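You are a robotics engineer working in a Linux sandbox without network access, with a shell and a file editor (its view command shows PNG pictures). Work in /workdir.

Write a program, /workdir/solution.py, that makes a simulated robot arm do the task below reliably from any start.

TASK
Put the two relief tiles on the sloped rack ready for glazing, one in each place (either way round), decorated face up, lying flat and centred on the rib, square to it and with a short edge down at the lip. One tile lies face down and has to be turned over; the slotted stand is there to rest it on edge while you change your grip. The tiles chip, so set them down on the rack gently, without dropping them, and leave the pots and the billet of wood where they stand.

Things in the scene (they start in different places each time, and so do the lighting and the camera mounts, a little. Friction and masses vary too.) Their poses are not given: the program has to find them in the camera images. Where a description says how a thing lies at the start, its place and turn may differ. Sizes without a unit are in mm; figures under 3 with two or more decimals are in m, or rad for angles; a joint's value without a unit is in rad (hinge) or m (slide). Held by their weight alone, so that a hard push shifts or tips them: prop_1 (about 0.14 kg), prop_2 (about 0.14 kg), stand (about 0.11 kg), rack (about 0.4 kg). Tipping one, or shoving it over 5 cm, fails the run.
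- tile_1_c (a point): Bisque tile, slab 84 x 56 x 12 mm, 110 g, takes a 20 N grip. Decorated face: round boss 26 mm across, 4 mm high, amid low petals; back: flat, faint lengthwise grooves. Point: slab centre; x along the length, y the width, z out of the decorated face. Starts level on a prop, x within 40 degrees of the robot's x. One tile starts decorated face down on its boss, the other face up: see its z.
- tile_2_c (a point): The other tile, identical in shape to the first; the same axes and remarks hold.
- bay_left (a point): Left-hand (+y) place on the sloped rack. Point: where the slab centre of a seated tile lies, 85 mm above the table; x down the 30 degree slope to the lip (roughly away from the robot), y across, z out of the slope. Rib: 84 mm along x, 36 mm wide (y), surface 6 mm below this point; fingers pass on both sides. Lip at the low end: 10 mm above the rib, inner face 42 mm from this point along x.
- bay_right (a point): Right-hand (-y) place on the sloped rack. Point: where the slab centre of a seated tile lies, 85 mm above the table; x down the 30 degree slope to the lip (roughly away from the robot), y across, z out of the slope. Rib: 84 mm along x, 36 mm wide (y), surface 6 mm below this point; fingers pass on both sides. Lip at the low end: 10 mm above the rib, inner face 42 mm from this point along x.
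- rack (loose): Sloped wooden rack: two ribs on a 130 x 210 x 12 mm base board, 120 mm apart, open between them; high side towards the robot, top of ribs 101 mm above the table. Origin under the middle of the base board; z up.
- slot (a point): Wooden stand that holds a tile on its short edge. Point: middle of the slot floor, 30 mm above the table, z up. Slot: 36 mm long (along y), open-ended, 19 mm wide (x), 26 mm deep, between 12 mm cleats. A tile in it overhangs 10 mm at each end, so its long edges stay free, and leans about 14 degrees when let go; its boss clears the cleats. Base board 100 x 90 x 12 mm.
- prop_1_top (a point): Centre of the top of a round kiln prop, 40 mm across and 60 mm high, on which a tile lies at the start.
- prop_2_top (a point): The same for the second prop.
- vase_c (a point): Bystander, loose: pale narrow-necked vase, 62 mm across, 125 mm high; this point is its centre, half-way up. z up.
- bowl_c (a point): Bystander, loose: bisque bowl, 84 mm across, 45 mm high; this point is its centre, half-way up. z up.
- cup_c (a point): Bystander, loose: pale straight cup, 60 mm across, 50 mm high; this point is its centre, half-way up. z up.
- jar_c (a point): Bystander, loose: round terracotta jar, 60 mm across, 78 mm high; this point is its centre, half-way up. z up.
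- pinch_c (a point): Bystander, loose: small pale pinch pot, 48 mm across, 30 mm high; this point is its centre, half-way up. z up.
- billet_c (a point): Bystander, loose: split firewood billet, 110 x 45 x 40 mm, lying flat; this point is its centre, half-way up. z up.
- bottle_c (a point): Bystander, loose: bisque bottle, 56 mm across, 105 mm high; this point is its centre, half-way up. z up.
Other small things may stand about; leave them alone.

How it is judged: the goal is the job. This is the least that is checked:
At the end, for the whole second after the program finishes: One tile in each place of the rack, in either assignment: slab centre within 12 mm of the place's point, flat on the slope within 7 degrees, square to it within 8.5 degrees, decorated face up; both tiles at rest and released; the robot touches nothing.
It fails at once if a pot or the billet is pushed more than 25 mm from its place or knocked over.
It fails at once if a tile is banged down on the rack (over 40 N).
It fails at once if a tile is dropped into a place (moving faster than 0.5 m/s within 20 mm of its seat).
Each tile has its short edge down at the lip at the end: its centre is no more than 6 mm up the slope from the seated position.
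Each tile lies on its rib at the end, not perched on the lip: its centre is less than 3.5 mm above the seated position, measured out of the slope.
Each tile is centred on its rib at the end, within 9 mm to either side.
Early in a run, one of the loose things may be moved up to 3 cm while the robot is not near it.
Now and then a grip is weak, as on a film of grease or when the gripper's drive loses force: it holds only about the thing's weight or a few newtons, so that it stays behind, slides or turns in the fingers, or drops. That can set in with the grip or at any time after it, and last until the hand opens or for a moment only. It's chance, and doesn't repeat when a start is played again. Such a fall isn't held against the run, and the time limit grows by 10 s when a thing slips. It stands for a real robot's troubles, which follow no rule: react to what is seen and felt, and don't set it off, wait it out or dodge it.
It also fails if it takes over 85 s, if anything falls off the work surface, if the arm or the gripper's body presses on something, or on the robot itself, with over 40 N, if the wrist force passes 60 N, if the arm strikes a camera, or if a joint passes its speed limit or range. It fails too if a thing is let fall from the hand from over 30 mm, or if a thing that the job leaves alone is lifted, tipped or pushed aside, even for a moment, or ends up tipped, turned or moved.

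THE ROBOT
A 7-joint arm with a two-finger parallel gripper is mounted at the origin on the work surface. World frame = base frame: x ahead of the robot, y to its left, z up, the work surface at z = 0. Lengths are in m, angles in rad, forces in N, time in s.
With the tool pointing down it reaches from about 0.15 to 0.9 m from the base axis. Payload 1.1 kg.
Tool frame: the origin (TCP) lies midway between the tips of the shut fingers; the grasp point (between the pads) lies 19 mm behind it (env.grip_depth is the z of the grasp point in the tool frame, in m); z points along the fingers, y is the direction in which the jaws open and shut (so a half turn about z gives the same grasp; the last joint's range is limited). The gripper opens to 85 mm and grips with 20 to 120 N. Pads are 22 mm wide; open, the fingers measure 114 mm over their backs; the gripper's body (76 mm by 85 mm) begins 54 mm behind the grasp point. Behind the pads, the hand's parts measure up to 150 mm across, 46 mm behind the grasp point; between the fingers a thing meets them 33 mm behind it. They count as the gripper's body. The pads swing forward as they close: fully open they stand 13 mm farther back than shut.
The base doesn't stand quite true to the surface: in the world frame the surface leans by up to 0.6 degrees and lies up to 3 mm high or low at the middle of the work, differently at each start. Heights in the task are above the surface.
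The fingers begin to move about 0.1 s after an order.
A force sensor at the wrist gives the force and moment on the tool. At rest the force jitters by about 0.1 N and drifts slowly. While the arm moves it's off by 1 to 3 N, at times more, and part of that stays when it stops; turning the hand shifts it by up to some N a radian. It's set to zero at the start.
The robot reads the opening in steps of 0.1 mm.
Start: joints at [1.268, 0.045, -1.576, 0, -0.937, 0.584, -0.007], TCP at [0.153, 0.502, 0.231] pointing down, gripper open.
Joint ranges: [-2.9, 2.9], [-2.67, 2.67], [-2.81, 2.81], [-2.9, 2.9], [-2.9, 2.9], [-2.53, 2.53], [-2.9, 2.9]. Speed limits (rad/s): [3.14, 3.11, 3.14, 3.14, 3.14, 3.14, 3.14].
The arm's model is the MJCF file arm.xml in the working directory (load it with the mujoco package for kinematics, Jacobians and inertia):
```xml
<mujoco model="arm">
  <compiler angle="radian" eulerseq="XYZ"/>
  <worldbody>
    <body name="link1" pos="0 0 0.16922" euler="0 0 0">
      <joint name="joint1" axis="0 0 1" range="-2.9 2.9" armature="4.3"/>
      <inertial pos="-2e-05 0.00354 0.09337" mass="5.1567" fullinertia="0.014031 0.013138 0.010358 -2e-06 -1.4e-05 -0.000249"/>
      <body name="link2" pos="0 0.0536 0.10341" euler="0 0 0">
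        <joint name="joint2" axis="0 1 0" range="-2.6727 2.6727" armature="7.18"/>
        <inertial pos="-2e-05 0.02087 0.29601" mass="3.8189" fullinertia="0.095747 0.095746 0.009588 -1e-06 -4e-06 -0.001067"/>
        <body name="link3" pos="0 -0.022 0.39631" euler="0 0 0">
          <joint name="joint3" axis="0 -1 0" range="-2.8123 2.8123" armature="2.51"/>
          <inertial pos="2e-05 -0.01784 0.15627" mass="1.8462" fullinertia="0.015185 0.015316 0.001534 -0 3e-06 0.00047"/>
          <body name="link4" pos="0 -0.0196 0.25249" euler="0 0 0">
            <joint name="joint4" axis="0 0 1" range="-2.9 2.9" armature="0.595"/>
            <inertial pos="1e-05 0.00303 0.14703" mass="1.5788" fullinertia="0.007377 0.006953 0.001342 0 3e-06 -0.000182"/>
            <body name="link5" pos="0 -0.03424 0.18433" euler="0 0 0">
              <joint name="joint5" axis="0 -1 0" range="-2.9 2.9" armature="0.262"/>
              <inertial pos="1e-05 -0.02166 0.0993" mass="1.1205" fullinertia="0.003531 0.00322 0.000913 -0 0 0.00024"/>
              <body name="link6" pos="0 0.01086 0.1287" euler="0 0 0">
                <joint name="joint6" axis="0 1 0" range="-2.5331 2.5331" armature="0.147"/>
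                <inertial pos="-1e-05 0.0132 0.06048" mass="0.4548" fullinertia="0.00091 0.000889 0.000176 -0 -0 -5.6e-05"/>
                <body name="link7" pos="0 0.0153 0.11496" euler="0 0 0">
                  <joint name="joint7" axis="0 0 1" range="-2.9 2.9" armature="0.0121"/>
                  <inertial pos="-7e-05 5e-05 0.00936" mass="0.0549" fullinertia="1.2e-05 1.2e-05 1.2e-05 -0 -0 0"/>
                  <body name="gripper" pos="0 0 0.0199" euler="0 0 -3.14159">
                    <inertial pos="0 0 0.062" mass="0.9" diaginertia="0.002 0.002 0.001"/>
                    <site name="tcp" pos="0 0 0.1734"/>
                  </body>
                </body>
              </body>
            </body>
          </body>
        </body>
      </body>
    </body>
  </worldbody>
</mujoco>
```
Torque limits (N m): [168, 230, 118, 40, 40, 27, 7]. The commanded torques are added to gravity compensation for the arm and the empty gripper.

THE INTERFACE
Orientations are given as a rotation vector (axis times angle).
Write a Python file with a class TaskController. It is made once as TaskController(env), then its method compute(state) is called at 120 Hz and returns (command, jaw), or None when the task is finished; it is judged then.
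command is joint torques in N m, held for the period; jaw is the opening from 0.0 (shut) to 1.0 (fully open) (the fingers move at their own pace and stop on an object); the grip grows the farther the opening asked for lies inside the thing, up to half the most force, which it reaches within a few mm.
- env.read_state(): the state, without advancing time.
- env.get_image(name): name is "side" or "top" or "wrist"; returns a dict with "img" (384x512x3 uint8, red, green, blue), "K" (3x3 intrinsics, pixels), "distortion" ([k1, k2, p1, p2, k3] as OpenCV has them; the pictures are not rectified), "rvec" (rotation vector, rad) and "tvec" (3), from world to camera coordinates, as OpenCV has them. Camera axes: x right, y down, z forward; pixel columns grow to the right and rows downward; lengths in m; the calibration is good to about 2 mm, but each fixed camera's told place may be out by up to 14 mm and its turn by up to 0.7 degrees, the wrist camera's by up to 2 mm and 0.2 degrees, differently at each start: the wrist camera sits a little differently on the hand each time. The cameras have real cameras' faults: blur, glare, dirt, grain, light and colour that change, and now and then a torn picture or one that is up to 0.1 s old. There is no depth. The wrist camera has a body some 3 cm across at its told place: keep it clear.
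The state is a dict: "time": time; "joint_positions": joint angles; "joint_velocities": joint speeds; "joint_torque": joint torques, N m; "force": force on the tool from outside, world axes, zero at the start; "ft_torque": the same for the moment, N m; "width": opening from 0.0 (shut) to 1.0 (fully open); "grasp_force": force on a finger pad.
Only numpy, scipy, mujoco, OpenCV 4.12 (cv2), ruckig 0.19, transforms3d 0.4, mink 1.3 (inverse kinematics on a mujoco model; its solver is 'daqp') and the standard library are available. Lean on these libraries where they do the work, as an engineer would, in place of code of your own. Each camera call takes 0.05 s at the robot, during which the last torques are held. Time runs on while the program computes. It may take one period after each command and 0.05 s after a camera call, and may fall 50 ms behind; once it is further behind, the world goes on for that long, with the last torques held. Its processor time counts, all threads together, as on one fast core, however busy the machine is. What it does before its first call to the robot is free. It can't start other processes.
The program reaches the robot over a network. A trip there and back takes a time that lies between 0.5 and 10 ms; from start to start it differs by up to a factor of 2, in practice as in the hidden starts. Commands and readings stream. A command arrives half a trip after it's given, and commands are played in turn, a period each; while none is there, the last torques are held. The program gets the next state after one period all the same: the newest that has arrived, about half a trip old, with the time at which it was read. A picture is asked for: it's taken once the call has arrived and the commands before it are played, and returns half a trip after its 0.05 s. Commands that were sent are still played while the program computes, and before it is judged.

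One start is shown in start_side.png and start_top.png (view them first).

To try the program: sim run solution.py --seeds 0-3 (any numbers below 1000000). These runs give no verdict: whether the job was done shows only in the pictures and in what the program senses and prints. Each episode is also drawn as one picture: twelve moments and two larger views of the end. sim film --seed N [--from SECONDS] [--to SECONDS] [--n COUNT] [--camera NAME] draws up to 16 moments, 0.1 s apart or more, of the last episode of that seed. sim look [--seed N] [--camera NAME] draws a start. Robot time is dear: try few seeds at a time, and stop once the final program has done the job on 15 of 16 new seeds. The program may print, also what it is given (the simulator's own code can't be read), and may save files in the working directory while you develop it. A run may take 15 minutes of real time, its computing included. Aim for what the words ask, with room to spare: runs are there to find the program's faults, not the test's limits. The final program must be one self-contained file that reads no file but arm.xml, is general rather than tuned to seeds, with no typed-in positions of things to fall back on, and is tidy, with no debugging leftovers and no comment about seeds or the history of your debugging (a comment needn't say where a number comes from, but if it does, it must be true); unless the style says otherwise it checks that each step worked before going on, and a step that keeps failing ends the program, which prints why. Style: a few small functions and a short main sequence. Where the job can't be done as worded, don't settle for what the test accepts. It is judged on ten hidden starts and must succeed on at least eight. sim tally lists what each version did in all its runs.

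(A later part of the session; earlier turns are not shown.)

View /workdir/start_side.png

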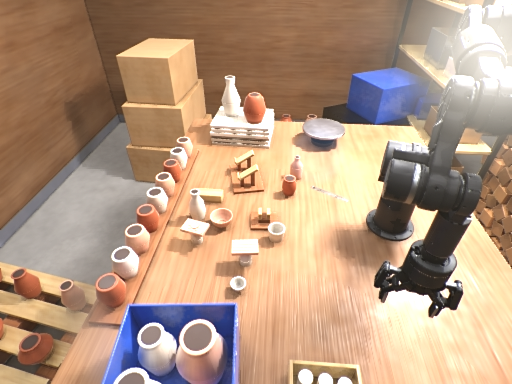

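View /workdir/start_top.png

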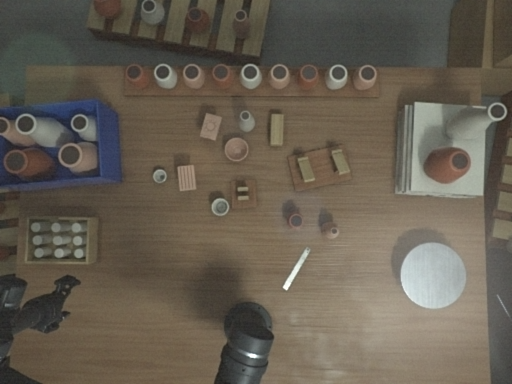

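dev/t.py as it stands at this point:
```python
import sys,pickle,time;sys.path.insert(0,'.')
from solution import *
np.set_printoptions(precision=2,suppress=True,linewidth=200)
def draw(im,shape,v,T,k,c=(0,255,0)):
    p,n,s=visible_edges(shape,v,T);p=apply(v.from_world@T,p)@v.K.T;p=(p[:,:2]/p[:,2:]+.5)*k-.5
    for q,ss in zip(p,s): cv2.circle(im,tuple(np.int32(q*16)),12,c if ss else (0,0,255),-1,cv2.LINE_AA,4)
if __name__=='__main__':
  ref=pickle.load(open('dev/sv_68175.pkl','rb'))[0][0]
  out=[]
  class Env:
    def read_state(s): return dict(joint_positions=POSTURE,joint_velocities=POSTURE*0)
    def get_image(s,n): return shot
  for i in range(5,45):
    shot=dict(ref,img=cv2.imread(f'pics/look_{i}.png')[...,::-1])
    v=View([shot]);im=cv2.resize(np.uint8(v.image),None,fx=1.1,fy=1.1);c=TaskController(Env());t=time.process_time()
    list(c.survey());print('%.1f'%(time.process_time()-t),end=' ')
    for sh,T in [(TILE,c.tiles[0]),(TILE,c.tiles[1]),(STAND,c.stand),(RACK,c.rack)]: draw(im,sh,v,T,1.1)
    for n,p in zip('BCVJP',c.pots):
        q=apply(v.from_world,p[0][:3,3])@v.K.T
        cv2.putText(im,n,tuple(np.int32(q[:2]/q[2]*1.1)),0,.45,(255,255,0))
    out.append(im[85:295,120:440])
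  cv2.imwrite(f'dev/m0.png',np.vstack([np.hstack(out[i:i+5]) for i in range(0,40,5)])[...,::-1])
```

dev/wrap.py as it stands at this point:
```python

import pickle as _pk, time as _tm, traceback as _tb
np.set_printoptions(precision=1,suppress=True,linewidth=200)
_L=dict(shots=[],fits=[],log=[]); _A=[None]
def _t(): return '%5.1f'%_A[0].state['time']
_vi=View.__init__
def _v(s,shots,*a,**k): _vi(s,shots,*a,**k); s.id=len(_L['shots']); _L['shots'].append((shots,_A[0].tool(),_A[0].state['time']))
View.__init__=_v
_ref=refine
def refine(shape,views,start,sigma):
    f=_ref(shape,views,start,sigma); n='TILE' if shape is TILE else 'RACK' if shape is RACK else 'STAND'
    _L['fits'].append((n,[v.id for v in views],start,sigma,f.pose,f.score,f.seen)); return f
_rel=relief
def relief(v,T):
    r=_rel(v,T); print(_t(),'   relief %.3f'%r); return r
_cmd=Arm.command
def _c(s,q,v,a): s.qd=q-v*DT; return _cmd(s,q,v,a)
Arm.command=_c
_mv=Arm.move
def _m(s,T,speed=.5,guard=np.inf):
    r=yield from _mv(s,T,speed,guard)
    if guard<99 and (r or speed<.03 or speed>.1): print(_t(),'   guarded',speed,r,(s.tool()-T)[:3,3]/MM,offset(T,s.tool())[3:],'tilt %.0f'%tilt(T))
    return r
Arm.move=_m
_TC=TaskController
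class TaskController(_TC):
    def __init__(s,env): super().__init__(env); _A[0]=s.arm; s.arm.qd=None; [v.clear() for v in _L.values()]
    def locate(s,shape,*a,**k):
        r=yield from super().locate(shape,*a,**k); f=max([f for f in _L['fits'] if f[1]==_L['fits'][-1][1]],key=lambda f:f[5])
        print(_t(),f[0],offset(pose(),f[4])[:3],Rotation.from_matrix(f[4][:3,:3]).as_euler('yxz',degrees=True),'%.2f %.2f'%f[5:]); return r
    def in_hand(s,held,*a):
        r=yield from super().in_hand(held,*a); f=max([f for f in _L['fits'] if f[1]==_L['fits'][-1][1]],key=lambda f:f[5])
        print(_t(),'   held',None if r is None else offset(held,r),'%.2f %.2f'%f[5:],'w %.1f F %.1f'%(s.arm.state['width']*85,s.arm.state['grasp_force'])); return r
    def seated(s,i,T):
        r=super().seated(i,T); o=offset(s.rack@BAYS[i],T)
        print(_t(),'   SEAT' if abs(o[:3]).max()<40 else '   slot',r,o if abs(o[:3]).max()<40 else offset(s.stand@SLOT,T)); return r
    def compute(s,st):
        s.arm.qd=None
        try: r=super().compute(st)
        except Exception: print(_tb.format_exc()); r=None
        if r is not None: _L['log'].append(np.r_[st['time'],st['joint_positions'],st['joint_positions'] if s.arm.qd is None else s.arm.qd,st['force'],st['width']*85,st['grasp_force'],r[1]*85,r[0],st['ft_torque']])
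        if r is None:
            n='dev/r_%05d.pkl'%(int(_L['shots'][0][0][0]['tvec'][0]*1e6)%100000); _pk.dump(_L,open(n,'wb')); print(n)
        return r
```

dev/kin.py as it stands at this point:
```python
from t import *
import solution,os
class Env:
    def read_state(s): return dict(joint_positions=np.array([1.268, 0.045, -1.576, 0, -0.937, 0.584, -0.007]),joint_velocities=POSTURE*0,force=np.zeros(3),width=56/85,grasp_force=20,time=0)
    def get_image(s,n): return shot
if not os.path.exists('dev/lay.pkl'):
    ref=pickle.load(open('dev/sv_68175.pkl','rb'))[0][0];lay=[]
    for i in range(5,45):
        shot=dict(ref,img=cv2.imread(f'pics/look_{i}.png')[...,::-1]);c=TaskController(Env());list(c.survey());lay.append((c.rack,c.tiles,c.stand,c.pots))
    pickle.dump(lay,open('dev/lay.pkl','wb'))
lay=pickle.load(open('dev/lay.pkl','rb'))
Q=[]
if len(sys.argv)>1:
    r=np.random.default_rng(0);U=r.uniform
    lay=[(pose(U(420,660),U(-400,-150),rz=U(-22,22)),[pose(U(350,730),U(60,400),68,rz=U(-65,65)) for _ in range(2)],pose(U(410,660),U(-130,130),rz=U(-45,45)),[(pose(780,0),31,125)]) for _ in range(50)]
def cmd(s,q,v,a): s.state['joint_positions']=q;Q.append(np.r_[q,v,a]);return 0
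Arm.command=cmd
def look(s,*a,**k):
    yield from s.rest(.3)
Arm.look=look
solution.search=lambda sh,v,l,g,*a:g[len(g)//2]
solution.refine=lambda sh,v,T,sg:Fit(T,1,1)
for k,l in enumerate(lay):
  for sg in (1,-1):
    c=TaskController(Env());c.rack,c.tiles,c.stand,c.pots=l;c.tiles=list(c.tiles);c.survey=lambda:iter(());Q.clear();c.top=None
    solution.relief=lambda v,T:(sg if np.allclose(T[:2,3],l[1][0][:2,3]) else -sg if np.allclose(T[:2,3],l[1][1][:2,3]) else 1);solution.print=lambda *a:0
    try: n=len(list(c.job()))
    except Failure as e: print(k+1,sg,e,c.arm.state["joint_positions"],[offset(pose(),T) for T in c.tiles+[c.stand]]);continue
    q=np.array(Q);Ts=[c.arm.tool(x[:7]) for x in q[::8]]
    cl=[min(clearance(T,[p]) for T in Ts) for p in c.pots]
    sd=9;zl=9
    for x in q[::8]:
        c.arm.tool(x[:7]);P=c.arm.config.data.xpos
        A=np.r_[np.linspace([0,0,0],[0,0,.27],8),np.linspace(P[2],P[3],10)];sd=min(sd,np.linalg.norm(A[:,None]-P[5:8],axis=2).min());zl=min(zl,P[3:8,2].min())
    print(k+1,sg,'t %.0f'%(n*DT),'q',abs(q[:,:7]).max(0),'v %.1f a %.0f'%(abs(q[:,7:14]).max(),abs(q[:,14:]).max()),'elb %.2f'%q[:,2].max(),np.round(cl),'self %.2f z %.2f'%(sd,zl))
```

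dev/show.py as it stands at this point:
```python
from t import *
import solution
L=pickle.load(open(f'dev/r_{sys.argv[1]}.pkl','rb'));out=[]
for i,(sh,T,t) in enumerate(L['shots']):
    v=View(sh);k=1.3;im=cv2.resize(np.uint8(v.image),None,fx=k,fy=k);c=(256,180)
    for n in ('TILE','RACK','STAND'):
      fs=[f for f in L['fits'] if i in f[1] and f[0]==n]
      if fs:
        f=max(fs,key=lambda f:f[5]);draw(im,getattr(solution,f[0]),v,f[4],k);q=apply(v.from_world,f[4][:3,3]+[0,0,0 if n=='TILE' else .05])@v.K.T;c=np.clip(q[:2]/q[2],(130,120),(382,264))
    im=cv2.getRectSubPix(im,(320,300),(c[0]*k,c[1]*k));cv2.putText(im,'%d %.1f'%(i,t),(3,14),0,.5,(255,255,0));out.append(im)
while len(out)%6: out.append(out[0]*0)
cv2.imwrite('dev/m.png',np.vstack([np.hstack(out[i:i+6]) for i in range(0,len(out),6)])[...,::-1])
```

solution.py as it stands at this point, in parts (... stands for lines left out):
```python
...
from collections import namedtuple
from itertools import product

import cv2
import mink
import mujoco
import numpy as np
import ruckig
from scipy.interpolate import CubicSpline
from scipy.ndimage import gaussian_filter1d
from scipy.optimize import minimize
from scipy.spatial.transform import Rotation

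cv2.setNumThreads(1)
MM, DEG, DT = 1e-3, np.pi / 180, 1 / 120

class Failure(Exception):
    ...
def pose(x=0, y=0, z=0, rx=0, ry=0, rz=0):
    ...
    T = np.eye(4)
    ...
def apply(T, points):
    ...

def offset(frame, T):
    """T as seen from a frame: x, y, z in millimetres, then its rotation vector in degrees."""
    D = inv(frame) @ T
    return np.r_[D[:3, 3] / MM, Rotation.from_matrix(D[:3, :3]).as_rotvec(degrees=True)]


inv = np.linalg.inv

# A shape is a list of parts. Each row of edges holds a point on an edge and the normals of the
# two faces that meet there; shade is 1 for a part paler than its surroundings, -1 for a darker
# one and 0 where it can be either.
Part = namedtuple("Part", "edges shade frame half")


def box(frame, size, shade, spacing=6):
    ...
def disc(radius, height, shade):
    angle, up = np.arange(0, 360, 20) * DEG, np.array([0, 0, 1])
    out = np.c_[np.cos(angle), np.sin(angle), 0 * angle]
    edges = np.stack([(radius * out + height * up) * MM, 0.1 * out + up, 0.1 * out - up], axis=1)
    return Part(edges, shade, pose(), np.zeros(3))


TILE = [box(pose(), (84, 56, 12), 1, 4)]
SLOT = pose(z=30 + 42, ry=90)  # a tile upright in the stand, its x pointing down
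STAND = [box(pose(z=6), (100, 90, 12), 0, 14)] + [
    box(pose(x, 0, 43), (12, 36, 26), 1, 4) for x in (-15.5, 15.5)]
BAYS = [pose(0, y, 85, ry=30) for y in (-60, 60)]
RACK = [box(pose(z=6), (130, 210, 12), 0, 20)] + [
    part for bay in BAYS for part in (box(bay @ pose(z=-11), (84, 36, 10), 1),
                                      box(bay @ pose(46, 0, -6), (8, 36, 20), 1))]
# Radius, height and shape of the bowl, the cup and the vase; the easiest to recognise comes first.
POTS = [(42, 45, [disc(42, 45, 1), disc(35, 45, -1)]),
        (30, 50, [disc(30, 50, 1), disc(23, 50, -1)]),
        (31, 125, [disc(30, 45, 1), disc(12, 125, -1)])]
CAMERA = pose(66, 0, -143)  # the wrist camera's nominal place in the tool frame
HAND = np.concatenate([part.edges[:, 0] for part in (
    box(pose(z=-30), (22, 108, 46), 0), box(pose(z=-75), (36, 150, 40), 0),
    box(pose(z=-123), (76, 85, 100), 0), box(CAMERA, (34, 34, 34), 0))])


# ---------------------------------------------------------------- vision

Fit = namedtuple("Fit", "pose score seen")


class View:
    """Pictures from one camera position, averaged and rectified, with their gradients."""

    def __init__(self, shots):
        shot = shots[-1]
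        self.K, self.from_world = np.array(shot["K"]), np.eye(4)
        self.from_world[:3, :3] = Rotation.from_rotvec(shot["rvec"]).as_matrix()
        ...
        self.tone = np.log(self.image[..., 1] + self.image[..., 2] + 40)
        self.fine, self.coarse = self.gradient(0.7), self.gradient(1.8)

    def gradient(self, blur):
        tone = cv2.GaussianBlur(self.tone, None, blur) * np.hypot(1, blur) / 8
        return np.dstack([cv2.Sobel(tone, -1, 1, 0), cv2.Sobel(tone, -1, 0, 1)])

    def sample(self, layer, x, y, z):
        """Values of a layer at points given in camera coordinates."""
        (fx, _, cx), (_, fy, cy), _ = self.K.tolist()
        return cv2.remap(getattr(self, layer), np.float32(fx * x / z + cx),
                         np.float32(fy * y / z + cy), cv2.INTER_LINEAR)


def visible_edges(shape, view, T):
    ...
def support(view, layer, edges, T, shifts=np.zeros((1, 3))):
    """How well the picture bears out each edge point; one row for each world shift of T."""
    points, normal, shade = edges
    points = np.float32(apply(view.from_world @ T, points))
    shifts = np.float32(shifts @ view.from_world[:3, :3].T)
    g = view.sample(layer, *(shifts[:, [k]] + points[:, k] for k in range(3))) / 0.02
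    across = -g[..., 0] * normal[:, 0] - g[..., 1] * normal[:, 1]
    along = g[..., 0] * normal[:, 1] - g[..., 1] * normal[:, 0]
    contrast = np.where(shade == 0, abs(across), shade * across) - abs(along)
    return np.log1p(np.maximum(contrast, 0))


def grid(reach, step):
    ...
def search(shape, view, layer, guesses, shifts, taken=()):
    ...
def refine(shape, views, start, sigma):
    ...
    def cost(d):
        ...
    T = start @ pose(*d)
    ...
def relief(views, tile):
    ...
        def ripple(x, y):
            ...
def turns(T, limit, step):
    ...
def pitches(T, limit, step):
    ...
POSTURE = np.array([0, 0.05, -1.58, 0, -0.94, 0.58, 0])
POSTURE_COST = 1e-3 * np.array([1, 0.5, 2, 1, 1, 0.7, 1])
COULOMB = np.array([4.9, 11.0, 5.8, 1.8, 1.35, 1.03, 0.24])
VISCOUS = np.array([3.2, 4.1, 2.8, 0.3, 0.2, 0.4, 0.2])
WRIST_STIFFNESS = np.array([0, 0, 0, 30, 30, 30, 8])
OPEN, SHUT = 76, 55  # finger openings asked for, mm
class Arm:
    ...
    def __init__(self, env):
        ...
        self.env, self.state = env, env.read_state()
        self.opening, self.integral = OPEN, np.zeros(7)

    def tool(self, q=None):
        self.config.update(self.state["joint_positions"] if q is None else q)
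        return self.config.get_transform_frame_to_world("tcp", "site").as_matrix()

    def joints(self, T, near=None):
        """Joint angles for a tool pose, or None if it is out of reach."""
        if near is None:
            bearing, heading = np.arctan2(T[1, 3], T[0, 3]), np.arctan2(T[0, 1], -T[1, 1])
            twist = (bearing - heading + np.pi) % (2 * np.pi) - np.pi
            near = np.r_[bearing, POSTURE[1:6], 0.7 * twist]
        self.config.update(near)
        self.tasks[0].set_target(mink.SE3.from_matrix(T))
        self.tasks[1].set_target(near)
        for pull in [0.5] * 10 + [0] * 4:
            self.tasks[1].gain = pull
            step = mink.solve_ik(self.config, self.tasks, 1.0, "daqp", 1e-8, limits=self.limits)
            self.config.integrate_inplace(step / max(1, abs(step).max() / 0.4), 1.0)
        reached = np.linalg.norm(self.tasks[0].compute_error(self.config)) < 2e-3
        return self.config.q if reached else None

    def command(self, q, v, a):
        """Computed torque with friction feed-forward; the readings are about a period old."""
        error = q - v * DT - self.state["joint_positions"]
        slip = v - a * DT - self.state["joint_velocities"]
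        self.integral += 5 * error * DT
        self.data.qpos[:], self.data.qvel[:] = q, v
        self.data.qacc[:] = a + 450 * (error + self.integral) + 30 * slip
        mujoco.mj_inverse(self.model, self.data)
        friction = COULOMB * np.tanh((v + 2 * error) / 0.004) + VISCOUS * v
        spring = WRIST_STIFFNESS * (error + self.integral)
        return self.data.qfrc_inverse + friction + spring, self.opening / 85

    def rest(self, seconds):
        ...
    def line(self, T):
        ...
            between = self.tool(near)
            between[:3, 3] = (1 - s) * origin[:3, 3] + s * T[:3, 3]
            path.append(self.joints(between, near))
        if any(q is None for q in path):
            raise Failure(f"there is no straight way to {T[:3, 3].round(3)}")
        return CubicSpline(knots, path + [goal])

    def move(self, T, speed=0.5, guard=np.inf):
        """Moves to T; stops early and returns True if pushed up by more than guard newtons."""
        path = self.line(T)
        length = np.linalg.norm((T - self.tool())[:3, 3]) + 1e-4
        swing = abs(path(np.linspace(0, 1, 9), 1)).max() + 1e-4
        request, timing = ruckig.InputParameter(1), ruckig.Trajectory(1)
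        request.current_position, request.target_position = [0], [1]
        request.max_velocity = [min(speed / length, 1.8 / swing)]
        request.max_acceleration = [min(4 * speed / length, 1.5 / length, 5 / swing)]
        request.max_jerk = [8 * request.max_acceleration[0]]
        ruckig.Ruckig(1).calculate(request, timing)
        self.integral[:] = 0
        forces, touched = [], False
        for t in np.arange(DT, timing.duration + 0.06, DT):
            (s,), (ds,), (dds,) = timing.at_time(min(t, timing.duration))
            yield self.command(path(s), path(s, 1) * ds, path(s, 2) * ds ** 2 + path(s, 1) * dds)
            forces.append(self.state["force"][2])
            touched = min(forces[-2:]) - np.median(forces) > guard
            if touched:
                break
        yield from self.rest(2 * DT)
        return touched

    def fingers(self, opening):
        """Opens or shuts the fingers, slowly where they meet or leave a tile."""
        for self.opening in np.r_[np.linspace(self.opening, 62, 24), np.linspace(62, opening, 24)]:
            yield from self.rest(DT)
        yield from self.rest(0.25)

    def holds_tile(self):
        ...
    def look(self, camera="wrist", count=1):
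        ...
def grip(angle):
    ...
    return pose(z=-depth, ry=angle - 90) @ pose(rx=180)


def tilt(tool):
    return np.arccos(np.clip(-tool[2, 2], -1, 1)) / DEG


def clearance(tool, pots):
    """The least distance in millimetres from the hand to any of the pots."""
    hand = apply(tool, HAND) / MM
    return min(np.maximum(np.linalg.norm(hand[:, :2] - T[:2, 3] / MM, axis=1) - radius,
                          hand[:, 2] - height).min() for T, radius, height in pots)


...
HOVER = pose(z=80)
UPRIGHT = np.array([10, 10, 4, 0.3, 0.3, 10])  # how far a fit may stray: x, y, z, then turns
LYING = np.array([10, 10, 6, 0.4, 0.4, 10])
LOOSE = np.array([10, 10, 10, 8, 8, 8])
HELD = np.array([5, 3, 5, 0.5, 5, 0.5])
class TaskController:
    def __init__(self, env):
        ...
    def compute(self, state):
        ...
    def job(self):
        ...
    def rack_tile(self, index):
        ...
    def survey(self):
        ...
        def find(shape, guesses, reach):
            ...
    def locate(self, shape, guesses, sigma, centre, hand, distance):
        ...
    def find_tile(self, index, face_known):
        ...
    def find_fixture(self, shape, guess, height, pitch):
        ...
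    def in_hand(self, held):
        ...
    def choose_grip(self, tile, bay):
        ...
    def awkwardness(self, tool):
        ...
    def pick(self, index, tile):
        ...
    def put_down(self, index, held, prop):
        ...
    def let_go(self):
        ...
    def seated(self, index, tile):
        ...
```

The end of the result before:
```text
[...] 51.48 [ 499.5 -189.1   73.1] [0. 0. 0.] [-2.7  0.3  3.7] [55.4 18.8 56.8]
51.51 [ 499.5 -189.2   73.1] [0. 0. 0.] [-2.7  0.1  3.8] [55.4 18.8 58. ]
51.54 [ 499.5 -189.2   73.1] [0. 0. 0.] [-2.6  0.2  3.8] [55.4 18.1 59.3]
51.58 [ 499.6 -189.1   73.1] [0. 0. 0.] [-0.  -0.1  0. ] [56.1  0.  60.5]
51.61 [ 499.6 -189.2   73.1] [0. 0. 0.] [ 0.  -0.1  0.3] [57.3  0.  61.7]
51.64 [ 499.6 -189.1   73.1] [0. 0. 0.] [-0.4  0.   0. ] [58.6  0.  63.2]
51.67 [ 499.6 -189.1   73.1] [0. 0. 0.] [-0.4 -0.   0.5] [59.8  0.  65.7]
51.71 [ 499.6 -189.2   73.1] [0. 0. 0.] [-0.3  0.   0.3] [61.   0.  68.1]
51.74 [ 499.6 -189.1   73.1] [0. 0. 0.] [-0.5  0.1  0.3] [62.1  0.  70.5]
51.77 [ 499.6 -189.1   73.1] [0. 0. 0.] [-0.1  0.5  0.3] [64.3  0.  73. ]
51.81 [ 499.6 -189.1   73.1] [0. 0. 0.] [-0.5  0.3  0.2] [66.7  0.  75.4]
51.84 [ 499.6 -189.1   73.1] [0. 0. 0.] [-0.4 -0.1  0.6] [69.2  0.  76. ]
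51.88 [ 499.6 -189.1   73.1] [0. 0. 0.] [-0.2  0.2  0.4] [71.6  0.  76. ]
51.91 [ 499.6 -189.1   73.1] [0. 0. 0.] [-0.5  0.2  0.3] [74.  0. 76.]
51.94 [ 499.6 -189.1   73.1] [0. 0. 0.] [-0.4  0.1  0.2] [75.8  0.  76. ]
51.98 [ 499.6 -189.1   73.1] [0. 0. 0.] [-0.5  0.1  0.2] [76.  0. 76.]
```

```bash
cd /workdir; python - <<'E'
s=open('solution.py').read()
def rep(a,b,new):
    global s
    i=s.index(a);j=s.index(b,i) if b else len(s);s=s[:i]+new+s[j:]
rep('# Radius, height and shape','# ---------------------------------------------------------------- vision','''TILE_END = [box(pose(-41.9), (0.2, 56, 12), 1, 2)]
# Radius, height and shape of the bowl, the cup, the vase and the two small pots that look alike
# from above; the easiest to recognise comes first.
POTS = [(42, 45, [disc(42, 45, 1), disc(35, 45, -1)]),
        (30, 50, [disc(30, 50, 1), disc(23, 50, -1)]),
        (31, 125, [disc(30, 45, 1), disc(12, 125, -1)]),
        *2 * [(28, 45, [disc(24, 30, 1), disc(17, 30, -1)])]]
CAMERA = pose(66, 0, -143)  # the wrist camera's nominal place in the tool frame
HAND = np.concatenate([part.edges[:, 0] for part in (
    box(pose(z=-30), (22, 108, 46), 0), box(pose(z=-75), (36, 150, 40), 0),
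    box(pose(z=-123), (76, 85, 100), 0), box(CAMERA, (34, 34, 34), 0))])
HAND_IN_VIEW = [box(pose(z=-80), (40, 150, 30), 0, 2)] + [
    box(pose(0, y, -36), (24, 34, 66), 0, 2) for y in (-45, 45)]
FINGERTIPS = np.array([[-11, 0, -4], [11, 0, -4]]) * MM  # their corners when shut on a tile


''')
rep('class View:','    def sample','''class View:
    """Pictures from one camera position, averaged and rectified, with their gradients."""

    def __init__(self, shots, holding_tool=None):
        shot = shots[-1]
        self.K, self.from_world = np.array(shot["K"]), np.eye(4)
        self.from_world[:3, :3] = Rotation.from_rotvec(shot["rvec"]).as_matrix()
        self.from_world[:3, 3] = shot["tvec"]
        image = np.mean([s["img"] for s in shots], axis=0, dtype=np.float32)
        self.image = cv2.undistort(image, self.K, np.array(shot["distortion"]))
        red, green, blue = cv2.split(np.log(self.image + 20))
        # Tone tells bisque and pale wood from the reddish boards; hue tells bisque from wood.
        self.tone, hue = (green + blue) / 2, 1.5 * blue - 2 * green + 0.5 * red
        self.plain = gradient(self.tone, 0.7)
        self.fine = np.dstack([self.plain, gradient(hue, 1.4)])
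        self.coarse = np.dstack([gradient(self.tone, 1.8), gradient(hue, 2.2)])
        for part in HAND_IN_VIEW if holding_tool is not None else ():
            points = apply(self.from_world @ holding_tool, part.edges[:, 0]) @ self.K.T
            for layer in (self.fine, self.coarse):
                cv2.fillConvexPoly(layer, cv2.convexHull(np.int32(points[:, :2] / points[:, 2:])), 0)

''')
s=s.replace('''class View:''','''def gradient(channel, blur):
    """The slope of a channel along x and y, in units of the faintest edge that counts."""
    smooth = cv2.GaussianBlur(channel, None, blur) * float(np.hypot(1, blur) / 8 / 0.02)
    return np.dstack([cv2.Sobel(smooth, -1, 1, 0), cv2.Sobel(smooth, -1, 0, 1)])


class View:''')
rep('    g = view.sample(layer','def grid','''    slopes = view.sample(layer, *(shifts[:, [k]] + points[:, k] for k in range(3)))
    contrast = 0
    for k in range(0, slopes.shape[2], 2):
        across = -slopes[..., k] * normal[:, 0] - slopes[..., k + 1] * normal[:, 1]
        along = slopes[..., k] * normal[:, 1] - slopes[..., k + 1] * normal[:, 0]
        signed = (shade != 0) & (k == 0)
        contrast = np.maximum(contrast, np.where(signed, shade * across, abs(across)) - abs(along))
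    return np.log1p(contrast)


''')
rep('    def joints(','    def command','''    def solve(self, T, near, strict=True):
        """Joint angles for a tool pose, near the given ones; unless strict, its turn may give."""
        self.config.update(near)
        self.tasks[0].set_orientation_cost(0.3 if strict else 0.02)
        self.tasks[0].set_target(mink.SE3.from_matrix(T))
        self.tasks[1].set_target(near)
        for pull in [0.5] * 8 + [0] * 4 if strict else [1] * 3:
            self.tasks[1].gain = pull
            step = mink.solve_ik(self.config, self.tasks, 1.0, "daqp", 1e-8, limits=self.limits)
            self.config.integrate_inplace(step / max(1, abs(step).max() / 0.4), 1.0)
        reached = np.linalg.norm(self.tasks[0].compute_error(self.config)) < 1e-3
        return self.config.q if reached or not strict else None

    def strain(self, q):
        """A cost for joint angles that are near a limit or a singularity."""
        if q is None:
            return np.inf
        self.config.update(q)
        jacobian = self.config.get_frame_jacobian("tcp", "site") / np.repeat([0.3, 1], 3)[:, None]
        weakest = np.linalg.svd(jacobian, compute_uv=False)[-1]
        margin = self.model.jnt_range[:, 1] - abs(q)
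        return (0.08 / weakest) ** 2 + 40 * np.sum(np.maximum(0, 0.3 - margin) ** 2)

    def joints(self, T):
        """Comfortable joint angles for a tool pose, or None if it is out of reach."""
        bearing, heading = np.arctan2(T[1, 3], T[0, 3]), np.arctan2(T[0, 1], -T[1, 1])
        twist = (bearing - heading + np.pi) % (2 * np.pi) - np.pi
        seeds = [POSTURE + [bearing, 0, 0, roll, 0, 0, np.clip(0.7 * twist - roll, -2.5, 2.5)]
                 for roll in (0, -1, 1)]
        found = [q for q in (self.solve(T, seed) for seed in seeds) if q is not None]
        here = self.state["joint_positions"]
        return min(found, key=lambda q: self.strain(q) + 0.3 * abs(q - here).max(), default=None)

''')
rep('    def line(','        length =','''    def line(self, T, near):
        """A joint path over 0..1 that takes the tool to T along a straight line."""
        start, origin = np.array(self.state["joint_positions"]), self.tool()
        if near is None and (abs(offset(origin, T)) < [120, 120, 120, 10, 10, 10]).all():
            near = start
        goal = None if near is None else self.solve(T, near)
        goal = self.joints(T) if goal is None else goal
        if goal is None:
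            raise Failure(f"the place {T[:3, 3].round(3)} is out of reach")
        knots, path = np.linspace(0, 1, 5), [start]
        for s in knots[1:-1]:
            near = start + s * (goal - start)
            between = self.tool(near)
            between[:3, 3] = (1 - s) * origin[:3, 3] + s * T[:3, 3]
            path.append(self.solve(between, near, strict=False))
        return CubicSpline(knots, path + [goal])

    def move(self, T, speed=0.5, guard=np.inf, near=None):
        """Moves to T; stops early and returns True if pushed up by more than guard newtons."""
        path = self.line(T, near)
''')
rep('    def fingers(','    def fingers(','''    def hover(self, T):
        """Moves above T, in the posture that suits working at T."""
        yield from self.move(above(T), near=self.joints(T))

''')
rep('    def look(','# -------','''    def look(self, camera="wrist", count=1, holding=False):
        """A view from standstill; waits until even a late picture shows the present scene."""
        yield from self.rest(0.1)
        shots = [self.env.get_image(camera) for _ in range(count)]
        return View(shots, self.tool() if holding else None)


''')
s=s.replace('''inv = np.linalg.inv
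''','''def above(T, height=155):
    """T lifted straight up to a height in millimetres."""
    return pose(z=height - T[2, 3] / MM) @ T

''').replace("import ruckig\n","import ruckig\nfrom numpy.linalg import inv\n")
rep('def clearance',None,'''def clearance(tool, obstacles):
    """The least distance in millimetres from the hand to any upright cylinder it is not working at."""
    hand = apply(tool, HAND) / MM
    return min(np.maximum(np.linalg.norm(hand[:, :2] - T[:2, 3] / MM, axis=1) - radius,
                          hand[:, 2] - height).min()
               for T, radius, height in obstacles if np.linalg.norm((T - tool)[:2, 3]) > 35 * MM)


def choose_grip(arm, tile, slot, bay, obstacles):
    """The tool pose and grip that suit both taking the tile and setting it down at its next stop."""
    def cost(tool):
        low = arm.joints(tool)
        if low is None or tilt(tool) > 62:
            return np.inf
        strain = arm.strain(low) + arm.strain(arm.solve(above(tool, CARRY_HEIGHT), low))
        crowding = max(0, 1 - clearance(tool, obstacles) / 30)
        return (tilt(tool) / 30) ** 2 + 0.3 * abs(low[3] + low[6]) + 0.5 * strain + 10 * crowding ** 2

    face_down, standing = tile[2, 2] < -0.5, abs(tile[2, 2]) < 0.5
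    angles = (-38, -45, -52, -59) if face_down else (22, 30, 38) if standing else (60, 72)
    floor = tile[2, 3] - (8 if face_down else 4) * MM if tile[2, 3] < 40 * MM else 0
    options = []
    for end, angle in product((0,) if standing else (0, 180), angles):
        tool = tile @ pose(rz=end) @ inv(grip(angle))
        tool[2, 3] += max(0, floor - apply(tool, FINGERTIPS)[:, 2].min())
        held = inv(tool) @ tile @ pose(rz=end)
        options.append((cost(tool) + cost((slot if face_down else bay) @ inv(held)), tool, held))
    least, tool, held = min(options, key=lambda option: option[0])
    if least == np.inf:
        raise Failure("a tile lies where the hand cannot take it")
    return tool, held


# ---------------------------------------------------------------- the job

CARRY_HEIGHT = 175
# How freely a fit may leave its guess: x, y, z in millimetres, then the turns in degrees.
LEVEL = np.array([10, 10, 5, 0.3, 0.3, 10])
LOOSE = np.array([10, 10, 10, 4, 4, 10])
SLOTTED = np.array([1, 10, 5, 3, 0.3, 0.3])
HELD = np.array([1, 3, 0.5, 0.2, 0.3, 0.2])
SLIPPED = np.array([10, 3, 10, 0.2, 10, 0.2])


class TaskController:
    def __init__(self, env):
        self.arm = Arm(env)
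        self.home = self.arm.tool()
        self.steps = self.job()

    def compute(self, state):
        self.arm.state = state
        try:
            return next(self.steps, None)
        except Failure as failure:
            print(f"Stopped: {failure}.")
            return None

    def job(self):
        yield from self.survey()
        for index in range(2):
            yield from self.rack_tile(index)
        print("Both tiles were seen lying face up in their places.")

    def rack_tile(self, index):
        """Takes a tile one stop further and looks again, until it is seen lying in its bay."""
        tile = yield from self.find_tile(index, self.props[index], fresh=True)
        self.props[index] = tile
        for _ in range(6):
            held = yield from self.pick(index, tile)
            expected = tile if held is None else (yield from self.put_down(index, held))
            tile = yield from self.find_tile(index, expected)
            if self.seated(index, tile):
                return
        raise Failure("a tile is still not in its place after six grips")

    def seated(self, index, tile):
        errors = [offset(self.rack @ BAYS[index], tile @ pose(rz=end)) for end in (0, 180)]
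        return any((abs(error) < (4.5, 5, 3, 4, 4, 5)).all() for error in errors)

    # -- seeing

    def survey(self):
        """Rough places of everything, from the top camera."""
        view = yield from self.arm.look("top", 3)
        taken = []

        def find(shape, guesses, reach):
            taken.append(search(shape, view, "plain", guesses, grid(reach, 4), taken))
            return taken[-1]

        self.rack = find(RACK, turns(pose(550, -250), 35, 5), (200, 220, 0))
        self.props = [find(TILE, turns(pose(550, 230, 68), 88, 8), (260, 280, 0)) for _ in range(2)]
        self.props.sort(key=lambda T: -T[1, 3])
        self.stand = find(STAND, turns(pose(550), 56, 8), (220, 240, 0))
        self.pots = [(find(shape, [pose(540)], (270, 400, 0)), radius, height)
                     for radius, height, shape in POTS]

    def locate(self, shape, guesses, sigma, eye, reach=54):
        """Fits a shape to wrist views from either side of a camera pose; returns fit and views."""
        stations = [eye @ pose(y=side) @ inv(CAMERA) for side in (-40, 40)]
        stations.sort(key=lambda T: np.linalg.norm((T - self.arm.tool())[:3, 3]))
        views = []
        for station in stations:
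            yield from self.arm.move(station)
            views.append((yield from self.arm.look()))
        starts = [search(shape, view, "coarse", guesses, grid((reach, reach, 0), 3)) for view in views]
        return max((refine(shape, views, T, sigma) for T in starts), key=lambda fit: fit.score), views

    def find_fixture(self, name, shape, guess, height, pitch):
        for pitch in (pitch, pitch - 12):
            eye = guess @ pose(z=height, rx=180, ry=-pitch) @ pose(z=-285)
            fit, _ = yield from self.locate(shape, turns(guess, 15, 3), LEVEL, eye)
            if fit.seen > 0.55:
                return fit.pose
        raise Failure(f"the {name} cannot be made out")

    def find_tile(self, index, expected, fresh=False):
        """Measures a tile where it is expected; failing that, looks for it all over the table."""
        tile = None
        if expected is not None and abs(expected[2, 0]) > 0.9:
            tile = yield from self.standing_tile()
        elif expected is not None:
            tile = yield from self.lying_tile(expected, LEVEL if fresh else LOOSE, not fresh)
        if tile is None:
            print("A tile is not where it should be; looking for it on the table.")
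            yield from self.arm.move(self.home)
            view = yield from self.arm.look("top", 3)
            other = self.rack @ BAYS[0] if index else self.props[1]
            guess = search(TILE, view, "plain", turns(pose(520, 0, 12), 88, 8),
                           grid((280, 480, 0), 4), [other])
            tile = yield from self.lying_tile(guess, LOOSE, face_known=False)
        if tile is None:
            raise Failure("a tile cannot be found")
        return tile

    def lying_tile(self, guess, sigma, face_known):
        """The pose of a tile near a guess, z out of its decorated face, or None."""
        for pitch in (10, -15):
            eye = pose(*guess[:3, 3] / MM, rx=180, ry=-pitch) @ pose(z=-240)
            eye[2, 3] = max(eye[2, 3], 0.305)
            fit, views = yield from self.locate(TILE, turns(guess, 16, 4), sigma, eye)
            evidence = relief(views, fit.pose)
            if fit.seen > 0.7 and evidence < -0.01:
                return fit.pose @ pose(rx=180)
            if fit.seen > 0.7 and (evidence > 0.01 or face_known):
                return fit.pose
        return None

    def standing_tile(self):
        """The pose of the tile in the slot, upright or leaning either way, from its top end."""
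        guesses = [T @ pose(-29) for T in pitches(self.stand @ SLOT @ pose(29), 14, 14)]
        for pitch in (0, -8):
            eye = self.stand @ pose(z=114, rx=180, ry=-pitch) @ pose(z=-195)
            fit, _ = yield from self.locate(TILE_END, guesses, SLOTTED, eye, reach=6)
            if fit.seen > 0.65:
                return fit.pose
        return None

    def in_hand(self, held):
        """Where the tile now sits in the tool frame, or None if it has gone."""
        for _ in range(2):
            view = yield from self.arm.look(holding=True)
            if not self.arm.holds_tile():
                return None
            tool = self.arm.tool()
            shifts = grid((24, 0, 24), 2) @ tool[:3, :3].T
            same = refine(TILE, [view], tool @ held, HELD)
            moved = search(TILE, view, "coarse", pitches(same.pose, 60, 5), shifts)
            moved = refine(TILE, [view], moved, SLIPPED)
            if moved.score < 1.25 * same.score:
                return inv(tool) @ same.pose
        print("The tile has shifted in the fingers.")
        return inv(tool) @ moved.pose

    # -- handling

    def pick(self, index, tile):
        """Grips and lifts a tile; returns its pose in the tool frame, or None if that failed."""
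        arm = self.arm
        obstacles = (self.pots + [(T, 25, 70) for T in self.props] + [(self.stand, 28, 56)]
                     + [(self.rack @ bay, 40, 95) for bay in BAYS])
        tool, planned = choose_grip(arm, tile, self.stand @ SLOT, self.rack @ BAYS[index], obstacles)
        yield from arm.hover(tool)
        if (yield from arm.move(tool, 0.15, guard=8)):
            print("The hand met something on its way down to a tile.")
        else:
            yield from arm.fingers(SHUT)
            yield from arm.move(pose(z=10) @ tool, 0.1)
            held = yield from self.in_hand(planned)
            firm = arm.state["grasp_force"] > 8
            if firm and held is not None and np.linalg.norm(offset(planned, held)) < 6:
                yield from arm.move(above(tool, CARRY_HEIGHT), 0.3)
                return held
            print("The grip on the tile is poor; letting go to take it again.")
            yield from arm.move(tool, 0.02, guard=2.5)
        yield from self.let_go()
        return None

    def next_stop(self, index, held):
        """The tile's bay if this grip can lay it there, else the slot, else its prop."""
        seat = BAYS[index] @ pose(-2)
        if tilt(self.rack @ seat @ inv(held)) < 48:
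            self.rack = yield from self.find_fixture("rack", RACK, self.rack, 85, 0)
            return self.rack @ seat
        if tilt(self.stand @ SLOT @ inv(held)) < 63:
            self.stand = yield from self.find_fixture("stand", STAND, self.stand, 56, 15)
            return self.stand @ SLOT
        ways = [self.props[index] @ pose(rx=a, rz=b) for a, b in product((0, 180), repeat=2)]
        return min(ways, key=lambda T: tilt(T @ inv(held)))

    def put_down(self, index, held):
        """Sets the tile down at its next stop; returns its pose there, or None if it fell."""
        for _ in range(4):
            goal = yield from self.next_stop(index, held)
            yield from self.arm.hover(goal @ inv(held))
            before, held = held, (yield from self.in_hand(held))
            if held is None:
                print("The tile has fallen from the fingers.")
                yield from self.arm.fingers(OPEN)
                return None
            if abs(offset(before, held)[4]) < 10 and (yield from self.lower(goal @ inv(held))):
                yield from self.let_go()
                return goal
            yield from self.arm.move(above(self.arm.tool(), CARRY_HEIGHT), 0.2)
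        raise Failure("a tile cannot be set down")

    def lower(self, tool):
        """Lowers the tile until it is felt to rest; False if it met something too early."""
        for height, speed, guard in ((35, 0.25, 8), (4, 0.06, 4), (-4, 0.01, 2)):
            if (yield from self.arm.move(pose(z=height) @ tool, speed, guard)):
                break
        return self.arm.tool()[2, 3] < tool[2, 3] + 6 * MM

    def let_go(self):
        yield from self.arm.fingers(OPEN)
        yield from self.arm.move(above(self.arm.tool()), 0.3)
''')
s=s.replace('''box(bay @ pose(46, 0, -6), (8, 36, 20), 1))]''','''box(bay @ pose(46, 0, -6), (8, 36, 20), 1))]''')
open('solution.py','w').write(s)

w=open('dev/wrap.py').read()
w=w.replace("guard=np.inf):","guard=np.inf,near=None):").replace("_mv(s,T,speed,guard)","_mv(s,T,speed,guard,near)").replace("else 'STAND'","else 'STAND' if shape is STAND else 'TILE_END'")
w=w.replace("offset(held,r),'%.2f %.2f'%f[5:]","offset(held,r),'%.2f/%.2f'%(_L['fits'][-2][5],_L['fits'][-1][5]),offset(_L['fits'][-2][4],_L['fits'][-1][4])[::2]")
w=w.replace("if guard<99 and (r or speed<.03 or speed>.1)","if guard<99 and (r or speed<.03 or speed==.15)").replace(",offset(T,s.tool())[3:],'tilt",",'tilt")
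open('dev/wrap.py','w').write(w)
k=open('dev/kin.py').read()
k=k.replace("c.rack,c.tiles,c.stand,c.pots=l;c.tiles=list(c.tiles)","c.rack,c.props,c.stand,c.pots=l;c.props=list(c.props)").replace("c.tiles+","c.props+").replace("def look(s,*a,**k)","def look(s,*a,**k)")
k=k.replace("'self %.2f z %.2f'%(sd,zl)","'self %.2f z %.2f strain %.1f'%(sd,zl,max(c.arm.strain(x[:7]) for x,T in zip(q[::8],Ts) if T[2,3]<.12))")
open('dev/kin.py','w').write(k)
E
sed -i "s/('TILE','RACK','STAND')/('TILE','RACK','STAND','TILE_END')/; s/0 if n=='TILE'/0 if 'TILE' in n/" dev/show.py; sed -i 's/c\.tiles/c.props/g' dev/t.py dev/t2.py
cat > dev/t3.py <<'E'
from t import *
out=[];rng=np.random.default_rng(0)
for f in sys.argv[1:]:
  L=pickle.load(open(f'dev/r_{f}.pkl','rb'));done=set()
  for n,ids,start,sg,P,sc,seen in L['fits']:
    if len(ids)>1 or ids[0] in done: continue
    done.add(ids[0]);sh,tool,t=L['shots'][ids[0]];v=View(sh,tool)
    same=refine(TILE,[v],start,HELD);res=[]
    for d in [(0,0,0),(8,0,0),(0,8,0),(0,0,15),(-5,-5,-30)]:
        g=same.pose@pose(d[0],0,d[1],ry=d[2]);a=refine(TILE,[v],g,HELD)
        b=refine(TILE,[v],search(TILE,v,'coarse',pitches(a.pose,60,5),grid((24,0,24),2)@tool[:3,:3].T),SLIPPED)
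        res.append('%.2f %s'%(b.score/a.score,np.round(offset(same.pose,b.pose)[::2]).astype(int)))
        if not any(d): B=b
    print(f,ids,'%.2f'%same.score,offset(start,same.pose).round(1),*res,sep=' | ')
    im=cv2.resize(np.uint8(np.clip(v.image+(v.fine[...,:1]==0)*[0,0,40],0,255)),None,fx=1.3,fy=1.3);draw(im,TILE,v,same.pose,1.3);draw(im,TILE,v,B.pose,1.3,(255,0,0));out.append(im[170:470,170:490])
while len(out)%6: out.append(out[0]*0)
cv2.imwrite('dev/m.png',np.vstack([np.hstack(out[i:i+6]) for i in range(0,len(out),6)])[...,::-1])
E
export OPENBLAS_NUM_THREADS=1; python dev/kin.py > dev/k0.txt & python dev/t3.py a1; wait; cat dev/k0.txt
```

View /workdir/dev/m.png

```text
a1 | [3] | 0.37 | [-0.4  2.   0.3  0.1  0.2 -0. ] | 2.42 [ 23  15 -23] | 6.96 [ 49  26 -23] | 12.19 [ 39  22 -23] | 5.77 [ 33  19 -23] | 2.20 [ 19  14 -23]
a1 | [6] | 0.56 | [ 0.2  0.6  0.2  0.  -0.2  0. ] | 2.62 [ -2  17 -23] | 3.92 [  7  21 -23] | 11.72 [ -1  22 -30] | 3.68 [  7  21 -23] | 20.79 [  8  22 -23]
a1 | [12] | 0.22 | [ 0.1  2.7 -0.1  0.   0.   0. ] | 2.08 [24 11 52] | 1.83 [24 10 52] | 2.27 [27  8 53] | 2.26 [23 12 52] | 2.61 [ 20  15 -74]
a1 | [15] | 0.25 | [-0.8  1.3 -0.2  0.   0.2  0. ] | 3.14 [26 -2 45] | 2.54 [ 34 -11  45] | 2.93 [23  1 45] | 1.65 [26 -4 46] | 3.41 [  3 -31 -41]
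a1 | [20] | 0.73 | [-1.5  1.5  0.3 -0.  -0.1  0.1] | 1.25 [ 0 -2 -4] | 2.25 [ 1 -4 -5] | 1.11 [  2 -19  -4] | 1.66 [ 1 -3 -4] | 3.12 [ 23 -21 -72]
a1 | [23] | 0.38 | [-0.4 -0.3 -0.1 -0.   0.   0. ] | 0.94 [ 0 -5  0] | 2.56 [ 1 -6  0] | 1.89 [ 1 -5  1] | 1.77 [ 1 -6  0] | 3.00 [  0 -17   2]
Traceback (most recent call last):
  File "/workdir/dev/kin.py", line 30, in <module>
    cl=[min(clearance(T,[p]) for T in Ts) for p in c.pots]
        ~~~^^^^^^^^^^^^^^^^^^^^^^^^^^^^^^
  File "/workdir/dev/kin.py", line 30, in <genexpr>
    cl=[min(clearance(T,[p]) for T in Ts) for p in c.pots]
            ~~~~~~~~~^^^^^^^
  File "/workdir/solution.py", line 393, in clearance
    return min(np.maximum(np.linalg.norm(hand[:, :2] - T[:2, 3] / MM, axis=1) - radius,
ValueError: min() iterable argument is empty
```

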